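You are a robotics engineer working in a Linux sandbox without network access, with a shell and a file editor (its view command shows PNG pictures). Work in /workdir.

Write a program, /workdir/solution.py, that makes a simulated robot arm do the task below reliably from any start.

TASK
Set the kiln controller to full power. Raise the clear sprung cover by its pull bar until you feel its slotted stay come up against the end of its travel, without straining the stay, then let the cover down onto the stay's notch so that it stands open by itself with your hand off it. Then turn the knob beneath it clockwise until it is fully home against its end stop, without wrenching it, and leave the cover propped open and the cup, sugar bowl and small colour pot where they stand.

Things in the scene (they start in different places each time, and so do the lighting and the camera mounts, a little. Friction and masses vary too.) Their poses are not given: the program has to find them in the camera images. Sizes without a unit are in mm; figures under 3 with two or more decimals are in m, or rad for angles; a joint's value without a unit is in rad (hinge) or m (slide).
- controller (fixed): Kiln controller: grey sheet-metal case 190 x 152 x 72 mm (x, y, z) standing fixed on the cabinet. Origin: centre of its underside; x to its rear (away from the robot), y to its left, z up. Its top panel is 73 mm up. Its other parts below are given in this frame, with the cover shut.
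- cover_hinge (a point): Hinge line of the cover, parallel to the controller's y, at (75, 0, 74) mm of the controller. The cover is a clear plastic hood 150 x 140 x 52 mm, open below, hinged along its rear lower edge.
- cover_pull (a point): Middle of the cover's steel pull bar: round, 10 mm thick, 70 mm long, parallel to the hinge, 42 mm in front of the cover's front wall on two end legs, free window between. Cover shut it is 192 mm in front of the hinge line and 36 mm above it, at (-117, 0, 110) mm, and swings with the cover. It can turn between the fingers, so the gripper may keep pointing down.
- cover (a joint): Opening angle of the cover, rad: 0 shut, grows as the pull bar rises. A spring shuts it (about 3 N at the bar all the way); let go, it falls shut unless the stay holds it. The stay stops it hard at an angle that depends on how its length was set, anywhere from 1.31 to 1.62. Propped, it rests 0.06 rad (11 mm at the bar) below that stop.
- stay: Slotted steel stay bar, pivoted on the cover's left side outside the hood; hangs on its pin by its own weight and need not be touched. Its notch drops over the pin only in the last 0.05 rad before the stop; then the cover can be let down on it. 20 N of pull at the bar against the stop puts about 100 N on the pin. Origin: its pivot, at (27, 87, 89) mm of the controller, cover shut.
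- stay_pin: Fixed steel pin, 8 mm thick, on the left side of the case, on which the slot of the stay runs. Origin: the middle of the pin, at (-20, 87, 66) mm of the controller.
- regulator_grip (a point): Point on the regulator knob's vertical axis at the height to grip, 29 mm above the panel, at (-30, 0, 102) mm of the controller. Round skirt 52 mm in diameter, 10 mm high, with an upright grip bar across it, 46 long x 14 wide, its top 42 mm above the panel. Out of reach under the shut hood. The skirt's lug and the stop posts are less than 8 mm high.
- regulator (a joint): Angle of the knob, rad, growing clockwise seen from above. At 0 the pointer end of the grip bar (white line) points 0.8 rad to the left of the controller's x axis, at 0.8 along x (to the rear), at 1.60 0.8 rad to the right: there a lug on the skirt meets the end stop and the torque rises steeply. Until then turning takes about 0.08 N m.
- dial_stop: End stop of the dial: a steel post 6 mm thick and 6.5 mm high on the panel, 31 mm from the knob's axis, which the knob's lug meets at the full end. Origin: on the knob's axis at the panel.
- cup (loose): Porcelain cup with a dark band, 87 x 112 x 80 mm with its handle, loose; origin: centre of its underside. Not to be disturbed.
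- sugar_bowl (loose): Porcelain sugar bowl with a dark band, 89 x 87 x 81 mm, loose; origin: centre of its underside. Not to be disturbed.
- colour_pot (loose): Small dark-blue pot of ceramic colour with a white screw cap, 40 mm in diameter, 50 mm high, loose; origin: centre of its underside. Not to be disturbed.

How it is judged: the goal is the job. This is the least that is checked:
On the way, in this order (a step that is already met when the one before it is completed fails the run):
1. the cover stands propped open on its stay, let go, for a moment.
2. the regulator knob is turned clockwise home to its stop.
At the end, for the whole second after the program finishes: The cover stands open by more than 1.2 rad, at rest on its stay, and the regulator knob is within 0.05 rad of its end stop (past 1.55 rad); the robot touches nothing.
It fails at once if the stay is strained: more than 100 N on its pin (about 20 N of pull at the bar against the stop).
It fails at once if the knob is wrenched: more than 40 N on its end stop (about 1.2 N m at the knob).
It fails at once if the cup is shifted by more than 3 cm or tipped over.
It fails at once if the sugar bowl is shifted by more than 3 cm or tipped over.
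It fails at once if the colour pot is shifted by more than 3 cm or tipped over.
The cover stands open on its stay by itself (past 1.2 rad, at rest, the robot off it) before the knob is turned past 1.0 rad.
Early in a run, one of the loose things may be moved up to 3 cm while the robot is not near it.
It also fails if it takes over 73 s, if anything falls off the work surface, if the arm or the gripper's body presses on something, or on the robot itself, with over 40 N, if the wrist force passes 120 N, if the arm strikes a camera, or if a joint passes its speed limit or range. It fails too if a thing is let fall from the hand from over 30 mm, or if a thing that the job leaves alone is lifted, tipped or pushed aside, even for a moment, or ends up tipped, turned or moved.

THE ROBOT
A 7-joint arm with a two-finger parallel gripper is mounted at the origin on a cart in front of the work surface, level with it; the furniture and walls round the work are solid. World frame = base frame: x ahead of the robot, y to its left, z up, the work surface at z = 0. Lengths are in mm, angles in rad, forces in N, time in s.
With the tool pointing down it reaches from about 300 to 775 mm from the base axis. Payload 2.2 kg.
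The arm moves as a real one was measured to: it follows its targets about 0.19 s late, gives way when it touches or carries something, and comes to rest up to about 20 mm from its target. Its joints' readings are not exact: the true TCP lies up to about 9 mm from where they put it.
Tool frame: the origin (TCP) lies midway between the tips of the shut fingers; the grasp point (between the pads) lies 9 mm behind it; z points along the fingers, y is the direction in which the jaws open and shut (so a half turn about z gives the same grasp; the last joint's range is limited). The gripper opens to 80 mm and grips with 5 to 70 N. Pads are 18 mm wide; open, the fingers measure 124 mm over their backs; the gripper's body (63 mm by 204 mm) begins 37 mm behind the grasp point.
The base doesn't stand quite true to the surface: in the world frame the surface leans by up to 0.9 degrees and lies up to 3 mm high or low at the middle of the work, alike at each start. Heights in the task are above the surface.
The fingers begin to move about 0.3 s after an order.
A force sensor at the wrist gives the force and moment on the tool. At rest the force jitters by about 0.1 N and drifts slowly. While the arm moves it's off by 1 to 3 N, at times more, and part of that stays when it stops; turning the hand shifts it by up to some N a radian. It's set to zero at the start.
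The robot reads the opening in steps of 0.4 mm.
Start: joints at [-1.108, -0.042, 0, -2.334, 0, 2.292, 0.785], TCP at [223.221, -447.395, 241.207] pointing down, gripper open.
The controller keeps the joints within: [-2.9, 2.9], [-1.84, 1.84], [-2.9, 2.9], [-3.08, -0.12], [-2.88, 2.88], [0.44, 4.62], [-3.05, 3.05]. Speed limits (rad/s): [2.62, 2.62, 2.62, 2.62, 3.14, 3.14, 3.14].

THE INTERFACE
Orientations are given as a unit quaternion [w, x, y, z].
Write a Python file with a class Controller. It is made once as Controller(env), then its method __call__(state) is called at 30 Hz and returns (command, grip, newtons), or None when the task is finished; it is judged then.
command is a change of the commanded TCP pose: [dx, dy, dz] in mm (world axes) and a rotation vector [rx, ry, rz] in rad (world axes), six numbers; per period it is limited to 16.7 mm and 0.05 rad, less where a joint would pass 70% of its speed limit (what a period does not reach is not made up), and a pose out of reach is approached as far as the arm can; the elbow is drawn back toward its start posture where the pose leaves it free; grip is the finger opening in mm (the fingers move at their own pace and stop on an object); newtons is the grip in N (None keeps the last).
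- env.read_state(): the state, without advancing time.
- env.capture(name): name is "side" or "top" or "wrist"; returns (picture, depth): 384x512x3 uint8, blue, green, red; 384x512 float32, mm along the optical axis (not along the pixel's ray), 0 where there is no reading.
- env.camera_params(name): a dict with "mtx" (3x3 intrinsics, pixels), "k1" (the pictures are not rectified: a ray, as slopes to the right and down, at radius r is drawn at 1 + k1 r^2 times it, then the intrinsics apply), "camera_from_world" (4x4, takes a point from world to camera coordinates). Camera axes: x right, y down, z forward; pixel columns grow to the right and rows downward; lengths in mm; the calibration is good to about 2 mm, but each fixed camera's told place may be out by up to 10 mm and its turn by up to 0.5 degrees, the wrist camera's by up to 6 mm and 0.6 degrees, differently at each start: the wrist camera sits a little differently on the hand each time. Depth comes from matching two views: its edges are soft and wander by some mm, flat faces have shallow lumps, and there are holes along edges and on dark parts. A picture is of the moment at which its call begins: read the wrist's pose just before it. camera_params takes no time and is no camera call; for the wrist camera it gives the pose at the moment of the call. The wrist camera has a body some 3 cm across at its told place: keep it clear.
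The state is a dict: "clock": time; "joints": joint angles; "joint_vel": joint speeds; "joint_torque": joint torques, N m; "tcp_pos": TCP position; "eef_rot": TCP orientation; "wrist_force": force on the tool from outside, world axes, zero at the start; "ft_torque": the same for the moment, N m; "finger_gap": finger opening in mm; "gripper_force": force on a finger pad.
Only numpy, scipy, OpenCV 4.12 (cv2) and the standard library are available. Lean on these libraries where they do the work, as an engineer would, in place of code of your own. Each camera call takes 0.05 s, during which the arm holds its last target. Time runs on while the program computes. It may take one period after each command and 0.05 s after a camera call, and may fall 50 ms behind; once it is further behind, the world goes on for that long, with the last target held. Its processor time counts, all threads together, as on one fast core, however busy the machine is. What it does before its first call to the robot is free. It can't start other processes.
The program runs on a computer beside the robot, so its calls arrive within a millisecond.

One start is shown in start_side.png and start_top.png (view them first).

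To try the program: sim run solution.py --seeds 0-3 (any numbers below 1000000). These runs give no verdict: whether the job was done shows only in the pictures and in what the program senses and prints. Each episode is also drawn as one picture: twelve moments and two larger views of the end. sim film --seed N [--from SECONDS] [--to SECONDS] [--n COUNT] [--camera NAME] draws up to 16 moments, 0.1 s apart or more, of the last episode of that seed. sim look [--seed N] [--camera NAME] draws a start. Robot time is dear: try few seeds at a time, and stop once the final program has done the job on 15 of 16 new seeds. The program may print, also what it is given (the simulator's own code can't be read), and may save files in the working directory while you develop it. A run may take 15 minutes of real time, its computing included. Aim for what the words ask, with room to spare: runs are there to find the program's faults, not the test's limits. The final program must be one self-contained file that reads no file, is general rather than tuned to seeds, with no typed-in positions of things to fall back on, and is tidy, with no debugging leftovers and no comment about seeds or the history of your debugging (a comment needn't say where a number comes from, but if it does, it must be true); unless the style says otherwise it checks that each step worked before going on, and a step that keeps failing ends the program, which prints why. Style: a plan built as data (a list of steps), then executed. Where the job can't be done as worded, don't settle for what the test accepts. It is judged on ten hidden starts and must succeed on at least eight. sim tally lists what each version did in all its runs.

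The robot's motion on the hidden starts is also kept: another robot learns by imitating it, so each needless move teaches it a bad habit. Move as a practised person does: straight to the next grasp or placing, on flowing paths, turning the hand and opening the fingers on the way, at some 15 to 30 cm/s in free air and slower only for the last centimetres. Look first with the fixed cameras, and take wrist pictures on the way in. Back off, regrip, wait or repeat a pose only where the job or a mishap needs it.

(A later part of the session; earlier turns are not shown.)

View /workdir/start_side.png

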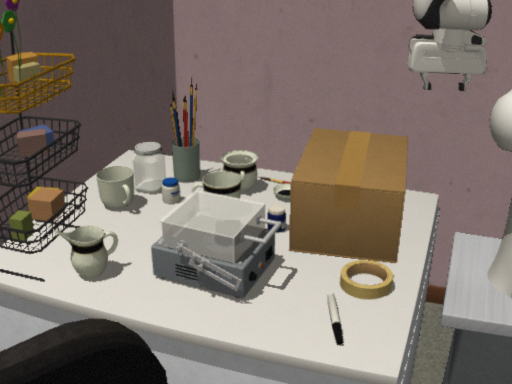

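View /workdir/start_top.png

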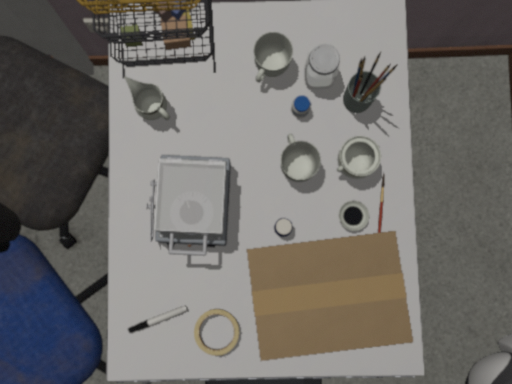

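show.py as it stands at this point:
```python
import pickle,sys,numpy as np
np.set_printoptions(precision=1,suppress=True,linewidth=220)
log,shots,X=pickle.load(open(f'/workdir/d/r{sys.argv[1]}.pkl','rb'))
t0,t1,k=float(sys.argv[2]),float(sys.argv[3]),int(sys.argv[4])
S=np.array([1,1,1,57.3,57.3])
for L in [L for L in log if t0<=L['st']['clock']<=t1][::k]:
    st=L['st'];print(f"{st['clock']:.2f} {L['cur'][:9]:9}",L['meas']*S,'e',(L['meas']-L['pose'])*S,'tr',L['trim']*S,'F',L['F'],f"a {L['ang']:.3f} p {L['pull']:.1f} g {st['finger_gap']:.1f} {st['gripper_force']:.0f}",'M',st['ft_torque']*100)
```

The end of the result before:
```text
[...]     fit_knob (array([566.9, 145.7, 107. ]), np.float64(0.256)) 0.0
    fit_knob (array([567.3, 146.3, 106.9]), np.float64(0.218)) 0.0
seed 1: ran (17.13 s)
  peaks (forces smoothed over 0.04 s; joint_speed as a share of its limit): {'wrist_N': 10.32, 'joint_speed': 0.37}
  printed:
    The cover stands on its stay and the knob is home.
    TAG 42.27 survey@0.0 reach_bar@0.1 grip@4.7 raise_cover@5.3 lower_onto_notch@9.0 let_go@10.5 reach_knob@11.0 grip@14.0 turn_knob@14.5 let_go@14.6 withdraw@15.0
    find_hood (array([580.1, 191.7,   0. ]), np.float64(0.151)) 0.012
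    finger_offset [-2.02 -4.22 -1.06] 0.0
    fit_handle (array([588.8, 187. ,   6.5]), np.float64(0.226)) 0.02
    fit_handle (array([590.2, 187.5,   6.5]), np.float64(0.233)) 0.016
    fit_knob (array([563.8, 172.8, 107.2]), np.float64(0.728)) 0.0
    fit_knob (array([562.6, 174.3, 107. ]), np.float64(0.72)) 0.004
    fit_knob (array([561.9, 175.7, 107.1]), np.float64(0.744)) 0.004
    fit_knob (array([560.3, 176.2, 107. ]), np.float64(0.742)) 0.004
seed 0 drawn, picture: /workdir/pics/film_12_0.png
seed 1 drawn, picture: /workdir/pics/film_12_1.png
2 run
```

```bash
cd /workdir; python3 show.py 44.23 3 8.8 4; python3 show.py 44.23 8.8 12.2 1; python3 show.py 44.23 12.2 16 4;
```

View /workdir/pics/film_12_1.png

```text
3.00 reach_bar [438.9  77.1 227.5  61.5   0.5] e [-24.  -30.3  15.   -8.2   0.6] tr [ 3.   5.  -0.5  1.4  0.6] F [-5.1 -7.1  0.4] a 0.411 p 1.9 g 30.2 0 M [-18.9  17.4   6.7]
3.13 reach_bar [448.9  97.3 221.   66.6   0.5] e [-21.3 -27.   17.1  -7.2   0.5] tr [ 4.   5.  -1.   1.5  0.6] F [-4.3 -5.6 -0. ] a 0.406 p 2.0 g 30.2 0 M [-19.9  16.7   7.9]
3.32 reach_bar [460.9 120.9 209.8  72.3   0.4] e [-11.7 -15.1  13.7  -6.8   0.4] tr [ 4.7  4.6 -1.2  1.5  0.5] F [-2.9 -6.9 -0.2] a 0.377 p 1.4 g 30.2 0 M [-15.2  14.2   6.4]
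3.45 reach_bar [466.1 132.  201.5  76.4   0.4] e [ -9.1 -13.1  17.7  -6.    0.4] tr [ 5.5  4.3 -1.4  1.4  0.5] F [-4.1 -6.1  1. ] a 0.357 p 1.0 g 30.2 0 M [-21.4  15.4   7.3]
3.58 reach_bar [469.9 141.4 192.7  80.3   0.4] e [-7.2 -9.  23.  -3.8  0.4] tr [ 6.2  4.2 -1.6  1.5  0.4] F [-3.5 -6.4  0.1] a 0.331 p 1.4 g 30.2 0 M [-22.7  13.2   8.5]
3.72 reach_bar [472.5 149.7 181.   83.    0.4] e [-5.4 -3.1 24.5 -1.9  0.4] tr [ 6.9  4.  -2.3  1.6  0.3] F [-3.8 -6.6 -0.1] a 0.289 p 1.6 g 30.2 0 M [-21.   13.    8.6]
3.90 reach_bar [475.  155.3 161.6  85.    0.4] e [-4.4  2.  16.  -0.3  0.4] tr [ 7.6  3.3 -2.3  1.6  0.2] F [-3.3 -6.7 -1.3] a 0.208 p 2.2 g 30.2 0 M [-21.2  14.5   7.7]
4.03 reach_bar [477.1 155.5 150.4  85.5   0.3] e [-2.9  2.1 13.4  0.1  0.3] tr [ 8.1  2.5 -2.1  1.5  0.1] F [-3.9 -6.1  0.2] a 0.162 p 0.9 g 30.2 0 M [-22.7  13.3   8. ]
4.17 reach_bar [479.3 154.5 141.4  85.7   0.3] e [-0.9  1.1 12.3  0.3  0.3] tr [ 8.4  2.1 -2.2  1.4  0. ] F [-3.5 -7.3 -0.3] a 0.124 p 1.1 g 30.2 0 M [-22.9  12.2   8.4]
4.30 reach_bar [480.7 153.7 133.4  85.8   0.2] e [ 0.4  0.3 12.3  0.4  0.2] tr [ 8.3  1.9 -2.3  1.3 -0. ] F [-3.  -6.8 -0.1] a 0.088 p 0.7 g 30.2 0 M [-24.3  11.4   7.8]
4.43 reach_bar [481.3 153.4 125.7  85.9   0.2] e [ 0.9 -0.1 10.1  0.6  0.2] tr [ 8.   1.9 -2.5  1.1 -0.1] F [-3.6 -6.3 -0. ] a 0.051 p 0.8 g 30.2 0 M [-22.9  11.1   7.2]
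4.57 reach_bar [481.2 153.3 118.2  86.    0.2] e [ 0.9 -0.1  2.6  0.7  0.2] tr [ 7.7  1.9 -2.8  0.8 -0.2] F [-3.  -6.4 -0.8] a 0.014 p 1.2 g 30.2 0 M [-24.3  11.8   7.8]
4.70 grip      [481.1 153.3 113.6  86.1   0.1] e [ 0.8 -0.1 -2.1  0.7  0.1] tr [ 7.4  2.  -2.5  0.6 -0.2] F [-0.4 -0.5  0.2] a -0.010 p -0.2 g 30.2 0 M [-23.2  12.4   7.5]
4.83 grip      [481.5 153.3 112.6  86.1  -0. ] e [ 1.1 -0.1 -3.   0.7 -0. ] tr [ 7.   2.  -1.3  0.3 -0.2] F [-0.3 -0.4  0.2] a -0.014 p -0.1 g 30.2 0 M [-23.9  13.    8. ]
4.97 grip      [482.3 153.3 113.   86.1  -0.1] e [ 1.9 -0.1 -2.7  0.7 -0.1] tr [ 6.9  2.  -1.   0.2 -0.2] F [-0.3 -0.2  0.2] a -0.012 p -0.2 g 26.8 0 M [-22.5  12.2   7.9]
5.10 grip      [482.7 153.3 113.1  86.2  -0.2] e [ 2.3 -0.1 -2.6  0.8 -0.2] tr [ 6.9  2.  -1.   0.2 -0.2] F [-0.5 -0.3  0.1] a -0.011 p -0.0 g 14.3 0 M [-23.3  12.4   7.6]
5.23 raise_cov [481.1 153.5 112.5  86.3  -0.4] e [ 0.2  0.2 -5.8  0.9 -0.4] tr [ 5.9  1.7 -1.   0.2 -0.2] F [-6.6 -1.2  5.5] a -0.016 p -4.4 g 9.4 20 M [-32.9 152.8   1.9]
5.37 raise_cov [481.1 153.6 112.6  86.3  -0.5] e [ -2.    0.4 -15.3   0.9  -0.5] tr [ 3.9  1.7 -1.   0.2 -0.2] F [-6.7 -1.5  4.6] a -0.015 p -3.4 g 9.4 20 M [-47.1 153.5   2. ]
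5.50 raise_cov [481.3 153.5 113.4  86.2  -0.5] e [ -6.6   0.7 -30.6   0.8  -0.5] tr [ 1.8  1.7 -1.   0.2 -0.2] F [-6.  -1.6 -1. ] a -0.010 p 2.0 g 9.4 20 M [-43.2 132.2   4.1]
5.63 raise_cov [482.  153.4 117.   85.9  -0.4] e [-14.4   1.3 -47.6   0.5  -0.4] tr [ 1.1  1.7 -1.   0.2 -0.2] F [-4.5 -0.1 -3.3] a 0.008 p 4.1 g 9.4 20 M [-22.6  95.7   8.4]
5.77 raise_cov [485.1 152.9 129.9  85.5  -0.6] e [-22.3   1.7 -54.6   0.1  -0.6] tr [ 0.4  1.7 -1.   0.2 -0.2] F [-5.2 -1.5 -2.3] a 0.077 p 3.5 g 9.4 20 M [-30.  134.4   8.7]
5.90 raise_cov [492.2 151.9 151.3  85.2  -0.9] e [-28.4   1.7 -51.5  -0.1  -0.9] tr [-0.6  1.6 -1.   0.2 -0.2] F [-5.8 -2.7 -0.6] a 0.193 p 2.6 g 9.4 20 M [-32.8 133.9  10. ]
6.03 raise_cov [503.4 150.4 175.3  85.2  -0.9] e [-32.5   1.4 -44.3  -0.2  -0.9] tr [-0.9  1.6 -1.   0.2 -0.2] F [-3.7 -0.9 -1.3] a 0.330 p 2.9 g 9.4 20 M [-28.2 101.4  10.7]
6.17 raise_cov [516.8 148.6 196.6  85.1  -0.9] e [-36.    1.  -37.8  -0.3  -0.9] tr [-1.2  1.6 -1.   0.2 -0.2] F [-4.9 -1.4 -0.2] a 0.460 p 3.1 g 9.4 20 M [-28.7 109.6  10.5]
6.30 raise_cov [531.8 146.7 215.1  85.1  -0.8] e [-39.8   0.6 -32.1  -0.3  -0.8] tr [-1.3  1.6 -1.   0.2 -0.2] F [-2.  -1.3 -3.8] a 0.582 p 4.0 g 9.4 20 M [-13.1  34.2  11. ]
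6.43 raise_cov [548.  144.7 230.9  85.   -0.7] e [-43.1   0.2 -26.6  -0.3  -0.7] tr [-1.3  1.6 -1.   0.2 -0.2] F [-2.5 -0.5 -4.2] a 0.699 p 4.5 g 9.4 20 M [-19.3  56.8  10.1]
6.57 raise_cov [564.7 142.6 243.9  85.   -0.8] e [-44.2  -0.4 -20.6  -0.4  -0.8] tr [-1.3  1.6 -1.   0.2 -0.2] F [-3.9 -1.9 -2.8] a 0.808 p 4.7 g 9.4 20 M [-30.   80.   11.2]
6.70 raise_cov [582.  140.5 254.7  85.   -0.8] e [-41.7  -1.4 -14.3  -0.4  -0.8] tr [-1.3  1.6 -1.   0.2 -0.2] F [-2.4 -1.5  0.5] a 0.912 p 1.8 g 9.4 20 M [-40.2 106.2  11.3]
6.83 raise_cov [598.3 138.5 262.8  85.   -0.9] e [-36.9  -2.4  -8.8  -0.4  -0.9] tr [-1.3  1.4 -0.9  0.2 -0.2] F [-3.8 -2.5  1.1] a 1.005 p 2.9 g 9.4 20 M [-52.4 116.6  12.4]
6.97 raise_cov [612.4 136.8 268.3  85.   -0.9] e [-30.7  -3.4  -4.6  -0.4  -0.9] tr [-1.3  1.3 -0.2  0.2 -0.2] F [-4.2 -2.3  1.6] a 1.082 p 3.3 g 9.4 20 M [-59.6 114.6  12.5]
7.10 raise_cov [623.8 135.5 271.9  84.9  -0.9] e [-24.   -4.4  -1.6  -0.4  -0.9] tr [-1.3  1.   0.5  0.2 -0.2] F [-4.6 -2.1  4. ] a 1.142 p 3.3 g 9.4 20 M [-64.3 129.1  12.1]
7.23 raise_cov [631.9 134.5 274.   84.9  -0.9] e [-19.8  -5.1   0.1  -0.4  -0.9] tr [-1.3  0.9  1.6  0.2 -0.2] F [-4.2 -1.8  2.4] a 1.185 p 3.5 g 9.4 20 M [-67.1 119.7  12.8]
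7.37 raise_cov [637.4 133.9 275.3  84.9  -0.9] e [-18.3  -5.3   0.9  -0.4  -0.9] tr [-1.3  0.5  2.1  0.2 -0.2] F [-3.9 -2.6  2. ] a 1.214 p 3.3 g 9.4 20 M [-72.2 111.5  13.3]
7.50 raise_cov [641.7 133.3 276.1  84.9  -0.9] e [-17.9  -5.6   1.5  -0.4  -0.9] tr [-1.3  0.2  2.4  0.2 -0.2] F [-4.  -2.2  2.2] a 1.236 p 3.5 g 9.4 20 M [-66.3 112.   12. ]
7.63 raise_cov [645.8 132.8 276.8  84.9  -0.9] e [-17.8  -5.7   2.   -0.4  -0.9] tr [-1.3 -0.   2.6  0.2 -0.2] F [-4.3 -2.2  1.6] a 1.257 p 3.8 g 9.4 20 M [-64.  111.6  12.6]
7.77 raise_cov [649.9 132.3 277.4  84.9  -0.8] e [-17.7  -6.    2.4  -0.5  -0.8] tr [-1.3 -0.1  2.8  0.2 -0.2] F [-4.1 -2.   2.1] a 1.278 p 3.7 g 9.4 20 M [-63.4 111.   12.9]
7.90 raise_cov [654.  131.8 278.   84.9  -0.8] e [-17.5  -6.1   2.9  -0.5  -0.8] tr [-1.3 -0.3  3.2  0.2 -0.2] F [-4.  -1.8  2.6] a 1.299 p 3.6 g 9.4 20 M [-63.  111.1  12.1]
8.03 raise_cov [658.2 131.4 278.4  84.9  -0.8] e [-17.4  -6.3   3.4  -0.5  -0.8] tr [-1.3 -0.5  3.5  0.2 -0.2] F [-4.  -2.5  2.2] a 1.320 p 3.7 g 9.4 20 M [-62.7 110.2  12.7]
8.17 raise_cov [662.3 130.8 278.8  84.9  -0.8] e [-17.3  -6.4   3.9  -0.5  -0.8] tr [-1.3 -0.7  3.9  0.2 -0.2] F [-4.5 -2.3  2.6] a 1.341 p 4.2 g 9.4 20 M [-62.6 109.9  12.7]
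8.30 raise_cov [666.4 130.4 279.1  84.9  -0.8] e [-17.1  -6.6   4.4  -0.5  -0.8] tr [-1.3 -1.   4.2  0.2 -0.2] F [-3.7 -2.5  2.7] a 1.362 p 3.5 g 9.4 20 M [-62.6 109.5  12.9]
8.43 raise_cov [670.5 129.9 279.2  84.9  -0.8] e [-17.   -6.7   4.8  -0.5  -0.8] tr [-1.3 -1.4  4.7  0.2 -0.2] F [-4.4 -2.6  2.6] a 1.382 p 4.1 g 9.4 20 M [-61.5 108.3  13.6]
8.57 raise_cov [674.6 129.3 279.3  84.9  -0.7] e [-16.9  -7.    5.3  -0.5  -0.7] tr [-1.3 -1.6  5.   0.2 -0.2] F [-3.6 -2.2  2.1] a 1.403 p 3.4 g 9.4 20 M [-59.4 107.2  12.6]
8.70 raise_cov [678.7 128.9 279.3  84.9  -0.7] e [-16.8  -7.1   5.8  -0.5  -0.7] tr [-1.3 -2.   5.2  0.2 -0.2] F [-3.9 -2.5  2.6] a 1.424 p 3.8 g 9.4 20 M [-60.6 106.3  13.6]
8.80 raise_cov [681.7 128.5 279.3  84.9  -0.7] e [-16.7  -7.3   6.1  -0.5  -0.7] tr [-1.3 -2.1  5.4  0.2 -0.2] F [-3.4 -2.   2.7] a 1.439 p 3.3 g 9.4 20 M [-61.1 101.8  12.8]
8.83 raise_cov [682.8 128.4 279.3  84.9  -0.7] e [-16.6  -7.3   6.2  -0.5  -0.7] tr [-1.3 -2.1  5.4  0.2 -0.2] F [-3.9 -1.9  2. ] a 1.444 p 3.9 g 9.4 20 M [-58.5 105.6  12.7]
8.87 raise_cov [683.8 128.2 279.2  84.9  -0.7] e [-16.6  -7.4   6.3  -0.5  -0.7] tr [-1.3 -2.1  5.4  0.2 -0.2] F [-3.9 -2.1  2.3] a 1.449 p 3.9 g 9.4 20 M [-61.5  99.3  13.4]
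8.90 raise_cov [684.8 128.1 279.1  84.9  -0.7] e [-16.5  -7.4   6.4  -0.5  -0.7] tr [-1.3 -2.2  5.4  0.2 -0.2] F [-3.8 -2.5  2.1] a 1.455 p 3.7 g 9.4 20 M [-60.3 104.4  13.9]
8.93 raise_cov [685.8 128.  279.1  84.9  -0.7] e [-16.5  -7.4   6.5  -0.5  -0.7] tr [-1.3 -2.3  5.4  0.2 -0.2] F [-4.4 -2.3  2.7] a 1.460 p 4.3 g 9.4 20 M [-62.7  98.6  13.7]
8.97 raise_cov [686.9 127.9 279.   84.9  -0.7] e [-16.5  -7.5   6.6  -0.5  -0.7] tr [-1.3 -2.4  5.5  0.2 -0.2] F [-4.2 -3.   3. ] a 1.465 p 4.1 g 9.4 20 M [-61.6 104.8  13.3]
9.00 raise_cov [687.9 127.8 279.   84.9  -0.7] e [-16.4  -7.5   6.7  -0.5  -0.7] tr [-1.3 -2.5  5.6  0.2 -0.2] F [-3.6 -2.8  3. ] a 1.470 p 3.6 g 9.4 20 M [-63.3  97.1  13.1]
9.03 raise_cov [688.9 127.7 278.9  84.9  -0.7] e [-16.4  -7.5   6.8  -0.5  -0.7] tr [-1.3 -2.6  5.7  0.2 -0.2] F [-3.9 -2.9  3.3] a 1.475 p 3.9 g 9.4 20 M [-62.3 103.8  13.5]
9.07 raise_cov [690.  127.6 278.8  84.9  -0.7] e [-16.3  -7.5   6.9  -0.5  -0.7] tr [-1.3 -2.7  5.7  0.2 -0.2] F [-3.9 -2.8  2.5] a 1.480 p 3.9 g 9.4 20 M [-62.6  95.7  14. ]
9.10 raise_cov [691.  127.4 278.8  84.9  -0.7] e [-16.3  -7.6   7.   -0.5  -0.7] tr [-1.3 -2.8  5.7  0.2 -0.2] F [-4.  -2.3  2.4] a 1.486 p 4.0 g 9.4 20 M [-60.3 101.9  13.3]
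9.13 raise_cov [692.  127.3 278.7  84.9  -0.7] e [-16.2  -7.7   7.2  -0.5  -0.7] tr [-1.3 -2.9  5.7  0.2 -0.2] F [-3.2 -2.3  2.6] a 1.491 p 3.3 g 9.4 20 M [-61.2  94.8  12.9]
9.17 raise_cov [693.  127.1 278.6  84.9  -0.7] e [-16.2  -7.8   7.2  -0.5  -0.7] tr [-1.3 -2.9  5.7  0.2 -0.2] F [-3.3 -2.1  2.4] a 1.496 p 3.4 g 9.4 20 M [-59.1 100.8  12.7]
9.20 raise_cov [694.1 127.1 278.5  84.9  -0.7] e [-16.1  -7.7   7.3  -0.5  -0.7] tr [-1.3 -3.   5.7  0.2 -0.2] F [-3.2 -2.6  2.3] a 1.501 p 3.2 g 9.4 20 M [-60.5  94.4  13.3]
9.23 raise_cov [695.1 126.9 278.4  84.9  -0.7] e [-16.1  -7.8   7.4  -0.5  -0.7] tr [-1.3 -3.   5.7  0.2 -0.2] F [-3.9 -2.   2.5] a 1.506 p 4.0 g 9.4 20 M [-59.3 103.9  12.8]
9.27 raise_cov [696.1 126.8 278.3  84.9  -0.7] e [-16.1  -7.8   7.5  -0.5  -0.7] tr [-1.3 -3.1  5.8  0.2 -0.2] F [-3.  -2.1  2.9] a 1.511 p 3.2 g 9.4 20 M [-60.2  96.2  12.9]
9.30 raise_cov [697.1 126.7 278.2  84.9  -0.7] e [-16.1  -7.9   7.7  -0.5  -0.7] tr [-1.3 -3.1  5.8  0.2 -0.2] F [-3.6 -2.3  2.4] a 1.516 p 3.7 g 9.4 20 M [-59.7 102.3  12.3]
9.33 raise_cov [698.  126.6 278.1  84.9  -0.7] e [-16.1  -7.9   7.7  -0.5  -0.7] tr [-1.3 -3.2  5.8  0.2 -0.2] F [-3.1 -2.1  2.9] a 1.521 p 3.2 g 9.4 20 M [-60.7  96.8  12.7]
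9.37 raise_cov [699.  126.5 278.   84.9  -0.7] e [-16.   -7.9   7.9  -0.5  -0.7] tr [-1.3 -3.2  5.8  0.2 -0.2] F [-3.3 -1.9  2.5] a 1.526 p 3.5 g 9.4 20 M [-59.  100.8  12.5]
9.40 raise_cov [700.  126.3 277.8  84.9  -0.7] e [-16.   -8.    7.9  -0.5  -0.7] tr [-1.3 -3.2  5.9  0.2 -0.2] F [-4.1 -2.3  3.8] a 1.531 p 4.5 g 9.4 20 M [-61.3 101.2  12.2]
9.43 raise_cov [701.  126.2 277.7  84.9  -0.7] e [-16.   -8.    8.1  -0.5  -0.7] tr [-1.3 -3.3  6.   0.2 -0.2] F [-3.8 -2.   3.1] a 1.536 p 4.1 g 9.4 20 M [-60.3 102.3  13.4]
9.47 raise_cov [702.  126.1 277.6  84.9  -0.7] e [-16.   -8.1   8.2  -0.5  -0.7] tr [-1.3 -3.4  6.1  0.2 -0.2] F [-3.5 -2.7  3.6] a 1.541 p 3.8 g 9.4 20 M [-62.5 100.3  12.8]
9.50 raise_cov [703.  126.  277.4  84.9  -0.7] e [-15.9  -8.1   8.2  -0.5  -0.7] tr [-1.3 -3.4  6.1  0.2 -0.2] F [-3.6 -2.1  2.7] a 1.546 p 3.8 g 9.4 20 M [-60.4  99.4  13.1]
9.53 raise_cov [704.  125.9 277.3  84.9  -0.7] e [-15.9  -8.1   8.3  -0.5  -0.7] tr [-1.3 -3.5  6.2  0.2 -0.2] F [-3.3 -2.3  3.4] a 1.551 p 3.7 g 9.4 20 M [-62.5 102.4  12.1]
9.57 raise_cov [705.  125.8 277.2  84.9  -0.7] e [-15.8  -8.2   8.5  -0.5  -0.7] tr [-1.3 -3.5  6.2  0.2 -0.2] F [-3.7 -2.3  3.1] a 1.557 p 4.0 g 9.4 20 M [-59.3 106.9  13.1]
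9.60 raise_cov [705.9 125.7 277.   84.9  -0.7] e [-16.   -8.2   8.6  -0.5  -0.7] tr [-1.3 -3.6  6.3  0.2 -0.2] F [-4.2 -2.6  4.2] a 1.561 p 4.7 g 9.4 20 M [-60.2 126.6  12.6]
9.63 raise_cov [706.5 125.6 276.9  84.9  -0.8] e [-16.3  -8.2   8.7  -0.5  -0.8] tr [-1.3 -3.7  6.4  0.2 -0.2] F [-5.  -2.5  3.9] a 1.564 p 5.4 g 9.4 20 M [-60.1 144.   13.5]
9.67 raise_cov [707.  125.6 276.9  84.9  -0.8] e [-16.8  -8.2   8.9  -0.5  -0.8] tr [-1.3 -3.9  6.5  0.2 -0.2] F [-6.  -2.8  4. ] a 1.567 p 6.4 g 9.4 20 M [-62.7 152.1  13. ]
9.70 raise_cov [707.4 125.5 276.8  84.9  -0.8] e [-17.4  -8.1   9.2  -0.5  -0.8] tr [-1.3 -4.   6.6  0.2 -0.2] F [-6.3 -2.5  3.6] a 1.568 p 6.7 g 9.4 20 M [-63.8 159.7  12.8]
9.73 raise_cov [707.7 125.5 276.7  84.9  -0.8] e [-18.   -8.    9.4  -0.5  -0.8] tr [-1.3 -4.1  6.6  0.2 -0.2] F [-6.8 -2.5  3.5] a 1.570 p 7.1 g 9.4 20 M [-63.4 168.5  12.8]
9.77 lower_ont [708.  125.5 276.7  84.9  -0.8] e [-15.8  -8.2   8.8  -0.5  -0.8] tr [-1.3 -4.2  6.6  0.2 -0.2] F [-7.5 -2.3  3.8] a 1.572 p 7.9 g 9.4 20 M [-63.  178.9  13.4]
9.80 lower_ont [708.3 125.4 276.6  84.9  -0.9] e [-13.5  -8.4   8.1  -0.5  -0.9] tr [-1.3 -4.3  6.7  0.2 -0.2] F [-7.7 -2.3  4. ] a 1.573 p 8.1 g 9.4 20 M [-61.6 186.8  13.1]
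9.83 lower_ont [708.6 125.4 276.6  84.9  -0.9] e [-11.3  -8.6   7.6  -0.5  -0.9] tr [-1.3 -4.3  6.7  0.2 -0.2] F [-8.  -2.2  4.3] a 1.575 p 8.5 g 9.4 20 M [-60.9 196.   12.4]
9.87 lower_ont [708.9 125.3 276.5  84.9  -0.9] e [-9.  -8.8  7.1 -0.5 -0.9] tr [-1.3 -4.5  6.8  0.2 -0.2] F [-8.5 -2.3  4.5] a 1.576 p 9.0 g 9.4 20 M [-63.2 202.8  12.6]
9.90 lower_ont [709.1 125.3 276.5  84.9  -0.9] e [-6.9 -9.   6.6 -0.4 -0.9] tr [-1.3 -4.6  6.9  0.2 -0.2] F [-8.7 -2.3  4.9] a 1.577 p 9.2 g 9.4 20 M [-64.6 206.2  13. ]
9.93 lower_ont [709.1 125.4 276.4  84.9  -0.9] e [-5.9 -9.   6.3 -0.4 -0.9] tr [-1.3 -4.7  7.1  0.2 -0.2] F [-8.3 -2.5  5. ] a 1.577 p 8.9 g 9.4 20 M [-65.5 200.5  12.9]
9.97 lower_ont [709.1 125.4 276.4  84.9  -0.9] e [-5.  -9.1  6.1 -0.4 -0.9] tr [-1.3 -4.8  7.2  0.2 -0.2] F [-8.7 -2.9  4.9] a 1.577 p 9.2 g 9.4 20 M [-71.7 201.7  13.5]
10.00 lower_ont [709.1 125.4 276.5  84.9  -0.9] e [-4.  -9.2  5.9 -0.4 -0.9] tr [-1.3 -5.   7.3  0.2 -0.2] F [-8.4 -2.9  5. ] a 1.577 p 9.0 g 9.4 20 M [-69.5 201.2  14.3]
10.03 lower_ont [709.1 125.4 276.5  84.9  -0.9] e [-3.1 -9.3  5.7 -0.4 -0.9] tr [-1.3 -5.2  7.4  0.2 -0.2] F [-8.4 -2.9  5. ] a 1.577 p 8.9 g 9.4 20 M [-70.7 201.   13.7]
10.07 lower_ont [709.1 125.4 276.4  84.9  -0.9] e [-2.1 -9.3  5.5 -0.4 -0.9] tr [-1.3 -5.3  7.6  0.2 -0.2] F [-8.5 -3.   5.1] a 1.577 p 9.0 g 9.4 20 M [-72.  201.3  13.7]
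10.10 lower_ont [709.1 125.3 276.5  84.9  -0.9] e [-1.1 -9.5  5.3 -0.4 -0.9] tr [-1.3 -5.5  7.7  0.2 -0.2] F [-8.4 -3.1  4.9] a 1.577 p 9.0 g 9.4 20 M [-72.8 201.   14. ]
10.13 lower_ont [709.1 125.4 276.5  84.9  -0.9] e [-0.1 -9.5  5.1 -0.4 -0.9] tr [-1.3 -5.7  7.8  0.2 -0.2] F [-8.4 -3.1  4.5] a 1.577 p 8.8 g 9.4 20 M [-74.6 201.4  13.2]
10.17 lower_ont [709.1 125.4 276.5  84.9  -0.9] e [ 0.8 -9.6  4.9 -0.4 -0.9] tr [-1.3 -5.9  7.8  0.2 -0.2] F [-8.6 -3.1  4.3] a 1.577 p 9.0 g 9.4 20 M [-75.7 202.6  13.2]
10.20 lower_ont [709.  125.4 276.5  84.9  -0.9] e [ 1.8 -9.6  4.8 -0.4 -0.9] tr [-1.3 -6.   7.9  0.2 -0.2] F [-8.4 -3.   4.3] a 1.577 p 8.8 g 9.4 20 M [-73.3 198.2  13.1]
10.23 lower_ont [708.9 125.4 276.5  84.9  -0.9] e [ 2.6 -9.7  4.6 -0.4 -0.9] tr [-1.3 -6.2  7.9  0.2 -0.2] F [-8.1 -2.8  4.2] a 1.576 p 8.5 g 9.4 20 M [-71.2 190.1  13.3]
10.27 lower_ont [708.6 125.5 276.6  84.9  -0.9] e [ 3.3 -9.7  4.5 -0.4 -0.9] tr [-1.3 -6.3  8.   0.2 -0.2] F [-7.6 -2.9  3.7] a 1.575 p 7.9 g 9.4 20 M [-69.6 177.1  14. ]
10.30 lower_ont [708.3 125.4 276.6  84.9  -0.9] e [ 4.  -9.9  4.4 -0.4 -0.9] tr [-1.3 -6.5  8.   0.2 -0.2] F [-6.6 -2.8  3.7] a 1.573 p 6.9 g 9.4 20 M [-66.1 162.9  12.5]
10.33 lower_ont [707.9 125.5 276.8  85.   -0.9] e [ 4.5 -9.9  4.3 -0.4 -0.9] tr [-1.3 -6.6  8.   0.2 -0.2] F [-5.8 -2.5  3. ] a 1.571 p 6.0 g 9.4 20 M [-63.4 147.7  12.4]
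10.37 lower_ont [707.4 125.5 276.9  85.   -0.9] e [ 5.  -9.9  4.3 -0.4 -0.9] tr [-1.3 -6.7  8.   0.2 -0.2] F [-5.5 -2.6  2.7] a 1.569 p 5.6 g 9.4 20 M [-60.5 132.   13.2]
10.40 lower_ont [706.9 125.5 276.9  85.   -0.9] e [  5.5 -10.    4.2  -0.4  -0.9] tr [-1.3 -6.7  8.   0.2 -0.2] F [-4.9 -1.7  2.6] a 1.566 p 5.1 g 9.4 20 M [-56.4 115.   12.2]
10.43 lower_ont [706.3 125.6 277.   85.   -0.9] e [  5.9 -10.    4.1  -0.4  -0.9] tr [-1.3 -6.7  8.   0.2 -0.2] F [-3.8 -1.8  2.1] a 1.563 p 4.0 g 9.4 20 M [-55.2  99.6  12.6]
10.47 lower_ont [705.8 125.7 277.1  85.   -0.9] e [  6.4 -10.    4.1  -0.4  -0.9] tr [-1.3 -6.7  8.   0.2 -0.2] F [-3.  -1.3  1.8] a 1.560 p 3.1 g 9.4 20 M [-52.3  84.4  11.5]
10.50 lower_ont [705.2 125.7 277.2  85.   -1. ] e [  6.8 -10.    4.   -0.4  -1. ] tr [-1.3 -6.7  8.   0.2 -0.2] F [-2.8 -1.7  2. ] a 1.557 p 3.0 g 9.4 20 M [-50.   72.4  12.5]
10.53 lower_ont [704.6 125.8 277.3  85.   -1. ] e [  7.2 -10.    4.   -0.3  -1. ] tr [-1.3 -6.7  8.   0.2 -0.2] F [-2.4 -1.8  1.7] a 1.554 p 2.5 g 9.4 20 M [-49.5  63.6  12.1]
10.57 lower_ont [704.  125.8 277.5  85.   -1. ] e [  7.6 -10.1   4.   -0.3  -1. ] tr [-1.3 -6.7  8.   0.2 -0.2] F [-2.5 -2.   1.7] a 1.551 p 2.5 g 9.4 20 M [-51.7  61.2  12.2]
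10.60 lower_ont [703.4 126.  277.5  85.1  -1. ] e [  7.9 -10.    4.   -0.3  -1. ] tr [-1.3 -6.8  8.   0.2 -0.2] F [-2.1 -2.   1.8] a 1.548 p 2.2 g 9.4 20 M [-53.   58.6  11.6]
10.63 lower_ont [702.8 126.  277.6  85.1  -1. ] e [  8.3 -10.1   3.9  -0.3  -1. ] tr [-1.3 -6.8  8.   0.2 -0.2] F [-1.8 -2.4  1.7] a 1.545 p 1.9 g 9.4 20 M [-52.2  55.8  11.8]
10.67 lower_ont [702.2 126.1 277.7  85.1  -1. ] e [  8.7 -10.1   3.9  -0.3  -1. ] tr [-1.3 -6.8  8.   0.2 -0.2] F [-1.7 -2.2  2.1] a 1.542 p 1.8 g 9.4 20 M [-52.3  53.2  11.4]
10.70 lower_ont [701.5 126.1 277.8  85.1  -1. ] e [  9.1 -10.1   3.9  -0.3  -1. ] tr [-1.3 -6.8  8.   0.2 -0.2] F [-1.6 -1.9  2.1] a 1.539 p 1.8 g 9.4 20 M [-51.5  52.1  10.8]
10.73 lower_ont [700.9 126.2 277.9  85.1  -1. ] e [  9.4 -10.1   3.9  -0.2  -1. ] tr [-1.3 -6.9  8.   0.2 -0.2] F [-2.  -2.   1.7] a 1.535 p 2.1 g 9.4 20 M [-51.4  50.4  10.7]
10.77 lower_ont [700.1 126.3 278.   85.1  -1. ] e [  9.6 -10.1   3.9  -0.2  -1. ] tr [-1.3 -6.9  8.   0.2 -0.2] F [-2.6 -1.9  1.8] a 1.532 p 2.7 g 9.4 20 M [-50.7  48.1  10.7]
10.80 lower_ont [699.4 126.4 278.2  85.2  -1. ] e [  9.9 -10.    4.   -0.2  -1. ] tr [-1.3 -6.9  8.   0.2 -0.2] F [-2.5 -2.2  1.6] a 1.528 p 2.5 g 9.4 20 M [-50.7  45.7  10.1]
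10.83 lower_ont [698.6 126.5 278.2  85.2  -1. ] e [ 10.1 -10.1   3.9  -0.2  -1. ] tr [-1.3 -6.9  8.   0.2 -0.2] F [-2.3 -1.9  1.4] a 1.524 p 2.3 g 9.4 20 M [-50.8  43.7   9.5]
10.87 lower_ont [697.8 126.6 278.4  85.2  -1. ] e [ 10.3 -10.    4.   -0.2  -1. ] tr [-1.3 -6.9  8.   0.2 -0.2] F [-2.5 -1.9  1.4] a 1.520 p 2.5 g 9.4 20 M [-50.3  41.6   9.4]
10.90 lower_ont [697.  126.7 278.4  85.2  -1. ] e [ 10.5 -10.    4.   -0.1  -1. ] tr [-1.3 -6.9  8.   0.2 -0.2] F [-1.5 -1.8  1.2] a 1.516 p 1.5 g 9.4 20 M [-50.4  38.4   9.7]
10.93 lower_ont [696.2 126.8 278.6  85.3  -1. ] e [ 10.6 -10.    4.   -0.1  -1. ] tr [-1.3 -6.9  8.   0.2 -0.2] F [-1.8 -2.   0.7] a 1.512 p 1.7 g 9.4 20 M [-50.1  36.4   9.5]
10.97 lower_ont [695.3 126.9 278.7  85.3  -1. ] e [ 10.8 -10.    4.1  -0.1  -1. ] tr [-1.3 -6.9  8.   0.2 -0.2] F [-1.5 -1.4  0.9] a 1.507 p 1.4 g 9.4 20 M [-50.3  32.6   8.4]
11.00 lower_ont [694.5 127.  278.8  85.3  -1. ] e [ 10.9 -10.    4.1  -0.1  -1. ] tr [-1.3 -6.9  8.   0.2 -0.2] F [-1.5 -1.7  0.6] a 1.503 p 1.4 g 9.4 20 M [-49.7  30.8   7.8]
11.03 lower_ont [693.6 127.1 278.9  85.3  -1. ] e [11.1 -9.9  4.2 -0.1 -1. ] tr [-1.3 -7.   8.   0.2 -0.2] F [-1.2 -2.   0.9] a 1.499 p 1.2 g 9.4 20 M [-51.5  22.    8. ]
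11.07 lower_ont [692.8 127.2 278.9  85.3  -0.9] e [11.3 -9.9  4.1 -0.  -0.9] tr [-1.3 -7.   8.   0.2 -0.2] F [-0.5 -1.7  0.4] a 1.495 p 0.4 g 9.4 20 M [-52.8   9.1  10.2]
11.10 lower_ont [692.3 127.2 279.   85.4  -0.9] e [ 11.7 -10.    4.2  -0.   -0.9] tr [-1.3 -7.   8.   0.2 -0.2] F [-0.  -2.4  0.1] a 1.492 p -0.1 g 9.4 20 M [-55.6  -7.8   9.8]
11.13 lower_ont [691.8 127.3 279.   85.4  -0.9] e [ 12.3 -10.    4.1  -0.   -0.9] tr [-1.3 -7.   8.   0.2 -0.2] F [ 0.3 -1.9  0.5] a 1.490 p -0.4 g 9.4 20 M [-48.3 -17.2   8.9]
11.17 lower_ont [691.5 127.3 279.   85.4  -0.9] e [ 13.  -10.1   4.1  -0.   -0.9] tr [-1.3 -7.   8.   0.2 -0.2] F [ 0.5 -1.5  0.1] a 1.488 p -0.6 g 9.4 20 M [-49.8 -28.    9.1]
11.20 lower_ont [691.2 127.3 279.1  85.4  -0.8] e [ 13.6 -10.1   4.1   0.   -0.8] tr [-1.3 -7.   8.   0.2 -0.2] F [ 1.2 -1.3 -0. ] a 1.487 p -1.3 g 9.4 20 M [-48.8 -37.5   9.2]
11.23 lower_ont [690.9 127.4 279.1  85.4  -0.8] e [ 14.4 -10.2   4.1   0.   -0.8] tr [-1.3 -7.   8.   0.2 -0.2] F [ 1.8 -1.2  0.2] a 1.485 p -1.9 g 9.4 20 M [-48.4 -46.2   9.3]
11.27 let_go    [690.7 127.4 279.1  85.4  -0.8] e [ 14.1 -10.1   4.2   0.   -0.8] tr [-1.3 -7.   8.   0.2 -0.2] F [ 2.1 -1.6  0.4] a 1.484 p -2.1 g 9.4 20 M [-49.1 -54.5   8.7]
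11.30 let_go    [690.4 127.5 279.1  85.4  -0.8] e [ 13.8 -10.1   4.2   0.   -0.8] tr [-1.3 -7.   8.   0.2 -0.2] F [ 2.5 -1.8  0.3] a 1.482 p -2.6 g 9.4 20 M [-49.3 -64.2   8.6]
11.33 let_go    [690.1 127.5 279.1  85.4  -0.7] e [ 13.5 -10.    4.2   0.   -0.7] tr [-1.3 -7.   8.   0.2 -0.2] F [ 2.9 -1.7 -0.1] a 1.481 p -3.0 g 9.4 20 M [-48.7 -73.9   8.2]
11.37 let_go    [689.8 127.5 279.2  85.4  -0.7] e [ 13.2 -10.    4.2   0.1  -0.7] tr [-1.3 -7.   8.   0.2 -0.2] F [ 3.4 -1.6 -0.2] a 1.479 p -3.5 g 9.4 20 M [-47.7 -82.6   8.3]
11.40 let_go    [689.6 127.5 279.2  85.4  -0.7] e [ 13.  -10.    4.3   0.   -0.7] tr [-1.3 -7.   8.   0.2 -0.2] F [ 4.  -1.5 -0.4] a 1.478 p -4.1 g 9.4 20 M [-46.2 -90.2   7.7]
11.43 let_go    [689.4 127.5 279.2  85.4  -0.7] e [ 12.8 -10.    4.3   0.1  -0.7] tr [-1.3 -7.   8.   0.2 -0.2] F [ 4.4 -1.4 -0.8] a 1.477 p -4.6 g 9.4 20 M [-45.3 -95.4   7.6]
11.47 let_go    [689.3 127.5 279.3  85.4  -0.7] e [ 12.7 -10.    4.3   0.1  -0.7] tr [-1.3 -7.   8.   0.2 -0.2] F [ 4.4 -1.4 -0.8] a 1.477 p -4.6 g 9.4 20 M [-44.6 -97.7   7.9]
11.50 let_go    [689.2 127.6 279.3  85.4  -0.6] e [ 12.6 -10.    4.3   0.1  -0.6] tr [-1.3 -7.   8.   0.2 -0.2] F [ 4.5 -1.2 -0.8] a 1.476 p -4.6 g 9.4 20 M [-44.1 -98.7   8.3]
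11.53 let_go    [689.2 127.5 279.3  85.4  -0.6] e [ 12.6 -10.    4.3   0.1  -0.6] tr [-1.3 -7.   8.   0.2 -0.2] F [ 4.6 -1.2 -0.2] a 1.476 p -4.6 g 9.4 20 M [-42.9 -99.9   7.7]
11.57 let_go    [689.1 127.5 279.3  85.4  -0.6] e [ 12.6 -10.    4.3   0.1  -0.6] tr [-1.3 -7.   8.   0.2 -0.2] F [ 4.7 -1.  -0.3] a 1.476 p -4.8 g 9.4 20 M [ -43.2 -100.1    8.1]
11.60 let_go    [689.1 127.5 279.4  85.4  -0.6] e [ 12.6 -10.    4.5   0.1  -0.6] tr [-1.3 -7.   8.   0.2 -0.2] F [ 3.1 -1.  -0.4] a 1.476 p -3.2 g 10.6 2 M [-37.2 -55.2   7.8]
11.63 let_go    [688.8 127.6 279.3  85.4  -0.6] e [12.2 -9.9  4.4  0.1 -0.6] tr [-1.3 -7.   8.   0.2 -0.2] F [ 1.5 -1.5  1.6] a 1.474 p -1.5 g 12.8 1 M [-42.9 -23.2   6.7]
11.67 let_go    [688.2 127.8 279.1  85.4  -0.6] e [11.7 -9.8  4.1  0.1 -0.6] tr [-1.3 -7.   8.   0.2 -0.2] F [ 0.5 -1.1  0.8] a 1.472 p -0.5 g 15.5 0 M [-31.4   1.8   6.9]
11.70 let_go    [687.5 128.2 278.8  85.5  -0.6] e [10.9 -9.3  3.9  0.1 -0.6] tr [-1.3 -7.   8.   0.2 -0.2] F [-0.1 -0.8  0.6] a 1.468 p 0.1 g 18.5 0 M [-23.9  12.2   7. ]
11.73 let_go    [686.6 128.7 278.4  85.5  -0.6] e [10.1 -8.8  3.5  0.1 -0.6] tr [-1.3 -7.   8.   0.2 -0.2] F [ 0.6 -1.   0.4] a 1.464 p -0.6 g 21.9 0 M [-22.8  14.7   7.4]
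11.77 let_go    [685.8 129.2 278.1  85.5  -0.6] e [ 9.3 -8.4  3.2  0.1 -0.6] tr [-1.3 -7.   8.   0.2 -0.2] F [-0.4 -0.7  0.3] a 1.460 p 0.4 g 24.9 0 M [-21.9  16.2   6.7]
11.80 reach_kno [685.1 129.8 277.9  85.6  -0.6] e [ 8.6 -7.8  2.3  0.2 -0.6] tr [-2.2 -6.2  7.7  0.2 -0.2] F [-0.2 -0.1  0.3] a 1.456 p 0.2 g 28.3 0 M [-21.2  14.3   7.2]
11.88 reach_kno [683.8 130.7 277.5  85.7  -0.6] e [ 7.3 -6.8  0.5  0.3 -0.6] tr [-2.9 -5.5  7.5  0.2 -0.1] F [-0.2 -0.5 -0.1] a 1.449 p 0.1 g 33.2 0 M [-21.3  14.    7.1]
11.92 reach_kno [683.5 131.  277.5  85.7  -0.6] e [ 7.2 -6.6 -1.4  0.4 -0.6] tr [-3.6 -4.9  7.2  0.1 -0. ] F [ 0.5 -0.2  0.4] a 1.447 p -0.5 g 33.6 0 M [-19.9  13.6   6.7]
11.95 reach_kno [683.2 131.2 277.5  85.7  -0.6] e [ 7.3 -6.4 -4.   0.6 -0.6] tr [-4.2 -4.3  7.   0.1  0. ] F [ 0.6 -0.4  0.1] a 1.446 p -0.6 g 33.9 0 M [-22.1  12.5   7.3]
11.98 reach_kno [683.  131.3 277.6  85.7  -0.6] e [ 7.8 -6.3 -7.   0.9 -0.7] tr [-4.7 -3.8  6.8  0.1  0.1] F [ 0.3 -0.4  0.2] a 1.445 p -0.3 g 33.9 0 M [-22.9  12.9   7.5]
12.02 reach_kno [682.7 131.5 277.7  85.7  -0.5] e [  8.7  -6.3 -10.3   1.3  -0.8] tr [-5.1 -3.4  6.6  0.1  0.1] F [-0.  -0.8 -0.4] a 1.443 p -0.1 g 33.9 0 M [-23.9  13.3   7.6]
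12.05 reach_kno [682.4 131.8 278.   85.7  -0.5] e [ 10.2  -6.1 -13.4   2.1  -1. ] tr [-5.5 -3.   6.4  0.1  0.1] F [-0.1 -0.3 -0.7] a 1.441 p 0.0 g 33.9 0 M [-23.6  13.7   8. ]
12.08 reach_kno [682.1 132.1 278.6  85.7  -0.4] e [ 12.2  -5.9 -16.1   3.   -1.1] tr [-5.8 -2.7  6.4  0.   0.1] F [ 0.2 -0.2 -0.3] a 1.440 p -0.2 g 33.9 0 M [-23.   13.5   7.5]
12.12 reach_kno [681.9 132.5 279.6  85.7  -0.3] e [ 14.8  -5.7 -18.2   4.2  -1.3] tr [-6.  -2.5  6.3  0.   0.2] F [ 0.3 -0.5 -0.1] a 1.438 p -0.3 g 33.9 0 M [-24.1  12.1   7.3]
12.15 reach_kno [681.5 133.2 281.   85.6  -0.2] e [ 17.8  -5.3 -19.6   5.5  -1.6] tr [-6.2 -2.4  6.3  0.   0.2] F [ 0.9 -0.5 -0.7] a 1.435 p -1.0 g 33.9 0 M [-24.3  11.3   8.7]
12.18 reach_kno [680.9 133.8 282.8  85.4   0. ] e [ 21.1  -4.9 -20.3   6.9  -1.8] tr [-6.4 -2.2  6.4 -0.   0.2] F [ 0.4 -0.2 -0.3] a 1.432 p -0.4 g 33.9 0 M [-23.6  11.2   9.4]
12.22 reach_kno [680.2 134.5 285.   85.    0.2] e [ 24.6  -4.5 -20.2   8.3  -2.1] tr [-6.6 -2.2  6.5 -0.   0.2] F [ 0.2 -0.7  0.2] a 1.428 p -0.3 g 33.9 0 M [-23.5  10.9   9.7]
12.35 reach_kno [673.1 137.3 296.3  81.3   1.4] e [ 35.5  -2.5 -12.8  12.3  -2.9] tr [-7.2 -2.   6.8 -0.1  0.2] F [ 1.   1.  -0.4] a 1.392 p -0.9 g 33.9 0 M [-24.8   8.    9.3]
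12.48 reach_kno [658.5 139.6 307.7  75.    2.9] e [38.9 -1.  -0.4 13.8 -3.5] tr [-7.9 -2.   6.9 -0.2  0.2] F [-1.   1.7  1.1] a 1.327 p 1.1 g 33.9 0 M [-27.   14.4   7.7]
12.62 reach_kno [642.  141.4 313.8  67.7   4.7] e [39.7  0.4 10.7 14.2 -3.8] tr [-8.8 -2.   6.7 -0.4  0.2] F [-1.5  1.4  1.7] a 1.258 p 1.4 g 33.9 0 M [-30.4  20.7   8.1]
12.75 reach_kno [624.3 142.1 312.5  59.9   6.6] e [38.3  1.2 18.1 14.1 -3.9] tr [-9.6 -2.1  6.3 -0.5  0.3] F [-2.5  0.7  1.5] a 1.184 p 2.2 g 33.9 0 M [-31.   26.3   7.3]
12.88 reach_kno [606.3 142.1 305.   52.1   8.5] e [35.1  1.5 23.6 13.7 -3.9] tr [-10.5  -2.2   6.   -0.7   0.3] F [-2.3  2.3  0.5] a 1.102 p 2.2 g 33.9 0 M [-31.   32.6   7.1]
13.02 reach_kno [588.6 141.6 293.2  44.4  10.5] e [29.2  1.7 28.3 12.5 -3.7] tr [-11.2  -2.3   5.6  -0.9   0.4] F [-0.7  0.3 -0.7] a 1.014 p 1.0 g 33.9 0 M [-32.7  39.3   6.4]
13.15 reach_kno [571.8 140.7 277.7  37.1  12.4] e [20.4  1.7 32.4 10.6 -3.1] tr [-11.9  -2.3   5.3  -1.    0.5] F [-0.5  2.3 -0.2] a 0.918 p 0.7 g 33.9 0 M [-28.6  45.7   5.2]
13.33 reach_kno [552.5 139.  252.5  29.   14.6] e [ 5.  -1.3 28.3  7.4 -2. ] tr [-11.9  -2.3   5.4  -1.1   0.5] F [-1.7  3.3 -1. ] a 0.782 p 2.2 g 33.9 0 M [-28.   62.    6.6]
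13.47 reach_kno [544.1 137.5 237.3  24.4  15.6] e [-2.8 -3.4 34.4  5.9 -1.7] tr [-11.5  -2.2   5.4  -1.1   0.5] F [-2.2  3.7  0.4] a 0.706 p 1.7 g 33.9 0 M [-26.5  55.7   4.2]
13.60 reach_kno [537.6 137.  222.4  20.5  16.7] e [-10.9  -4.5  39.1   3.8  -1. ] tr [-10.6  -1.8   4.6  -1.2   0.6] F [-1.7  4.1 -1.3] a 0.633 p 2.3 g 33.9 0 M [-21.9  60.1   3.4]
13.78 reach_kno [534.3 138.3 198.5  17.4  17.3] e [-16.7  -4.1  32.3   1.8  -0.6] tr [-8.8 -1.4  3.9 -1.1  0.6] F [-1.6  3.7  0. ] a 0.529 p 1.2 g 33.9 0 M [-17.8  64.9   4.1]
13.92 reach_kno [536.  139.  183.1  16.   17.6] e [-18.1  -4.1  31.5   0.9  -0.4] tr [-6.5 -0.9  2.6 -1.1  0.6] F [-1.8  3.1 -0.7] a 0.467 p 1.8 g 33.9 0 M [-19.1  59.6   2.3]
14.05 reach_kno [537.4 139.  166.5  15.1  17.8] e [-19.8  -4.8  26.8   0.7  -0.3] tr [-3.5 -0.2  0.8 -1.1  0.7] F [-1.6  4.8 -0.5] a 0.389 p 1.5 g 33.9 0 M [-16.5  62.5   3.4]
14.23 reach_kno [541.6 139.7 146.4  14.5  17.8] e [-18.3  -5.   16.    1.2  -0.4] tr [ 0.   0.7  0.5 -1.   0.8] F [-1.7  4.3 -1.2] a 0.289 p 2.0 g 33.9 0 M [-16.1  65.1   3.9]
14.37 reach_kno [547.  140.5 137.   13.6  17.8] e [-15.3  -4.7  14.3   0.7  -0.4] tr [ 3.6  1.8 -0.  -0.9  0.8] F [-1.2  4.2 -0.7] a 0.246 p 1.3 g 33.9 0 M [-16.2  62.2   2.6]
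14.50 reach_kno [553.  142.7 129.5  12.9  17.9] e [-11.7  -3.   14.4   0.3  -0.3] tr [ 6.5  2.7 -0.8 -0.9  0.9] F [-0.8  5.   0.1] a 0.211 p 0.4 g 33.9 0 M [-13.6  61.8   3.6]
14.63 reach_kno [558.8 144.8 121.8  12.6  18. ] e [-8.1 -1.5 13.8  0.1 -0.2] tr [ 8.3  3.1 -1.7 -0.9  1. ] F [-0.8  4.1 -0.9] a 0.171 p 1.3 g 33.9 0 M [-13.8  60.8   3.3]
14.77 reach_kno [563.9 146.1 113.4  12.5  18. ] e [-3.4 -0.2  6.5 -0.  -0.1] tr [ 9.3  3.1 -2.6 -0.8  1. ] F [-0.8  4.8  0.3] a 0.117 p 0.0 g 33.9 0 M [-13.7  61.    3.1]
14.90 grip      [567.6 146.9 106.1  12.4  18. ] e [ 0.3  0.6 -0.8 -0.1 -0.1] tr [ 9.6  3.  -2.9 -0.8  1.1] F [-0.   0.1  0.4] a 0.062 p -0.4 g 33.9 0 M [-14.5  61.8   3. ]
15.03 grip      [569.7 147.5 102.6  12.5  18. ] e [ 2.5  1.1 -4.3 -0.1 -0.1] tr [ 8.9  2.6 -1.6 -0.8  1.1] F [0.2 0.3 0.8] a 0.035 p -0.8 g 33.9 0 M [-14.7  62.1   2.9]
15.17 grip      [570.7 147.7 102.5  12.5  18.1] e [ 3.4  1.4 -4.4 -0.  -0. ] tr [ 8.   2.2 -0.2 -0.8  1.1] F [-0.2  0.5  1.1] a 0.036 p -1.0 g 33.9 0 M [-14.1  62.2   2.7]
15.30 grip      [571.  147.9 102.8  12.5  18.1] e [ 3.8  1.5 -4.   0.   0. ] tr [ 8.   2.2 -0.2 -0.8  1.1] F [0.2 0.2 1.1] a 0.040 p -1.1 g 24.9 0 M [-14.7  62.    2.5]
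15.43 turn_knob [571.7 146.  103.   12.4  18.2] e [ 4.5 -0.3 -3.9 -0.1  0.1] tr [ 7.5  2.2  0.2 -0.8  1.1] F [ 0.5  0.9 -2.2] a 0.043 p 2.0 g 13.9 25 M [-41.2  80.3  -0.5]
15.57 let_go    [571.6 146.2 103.   12.5  18.2] e [ 4.4 -0.2 -3.9  0.   0.1] tr [ 7.5  2.2  0.2 -0.8  1.1] F [-0.6 -0.9  0.1] a 0.043 p 0.0 g 13.9 25 M [-52.   77.7  -4.6]
15.70 let_go    [571.6 146.2 103.   12.5  18.2] e [ 4.4 -0.1 -3.9  0.   0.1] tr [ 7.5  2.2  0.2 -0.8  1.1] F [-0.6 -0.7  0. ] a 0.042 p 0.1 g 13.9 25 M [-47.9  80.   -4.5]
15.83 let_go    [571.7 146.3 103.   12.6  18.2] e [ 4.4 -0.  -3.9  0.   0.1] tr [ 7.5  2.2  0.2 -0.8  1.1] F [0.3 0.5 0.9] a 0.043 p -0.9 g 17.3 0 M [-14.   61.5   2.8]
15.97 withdraw  [571.7 146.3 103.   12.5  18.2] e [ 5.   0.2 -5.8  0.   0.1] tr [ 6.6  2.2  0.9 -0.8  1.1] F [0.1 0.7 0.9] a 0.043 p -0.9 g 29.4 0 M [-13.3  63.1   3.1]
```

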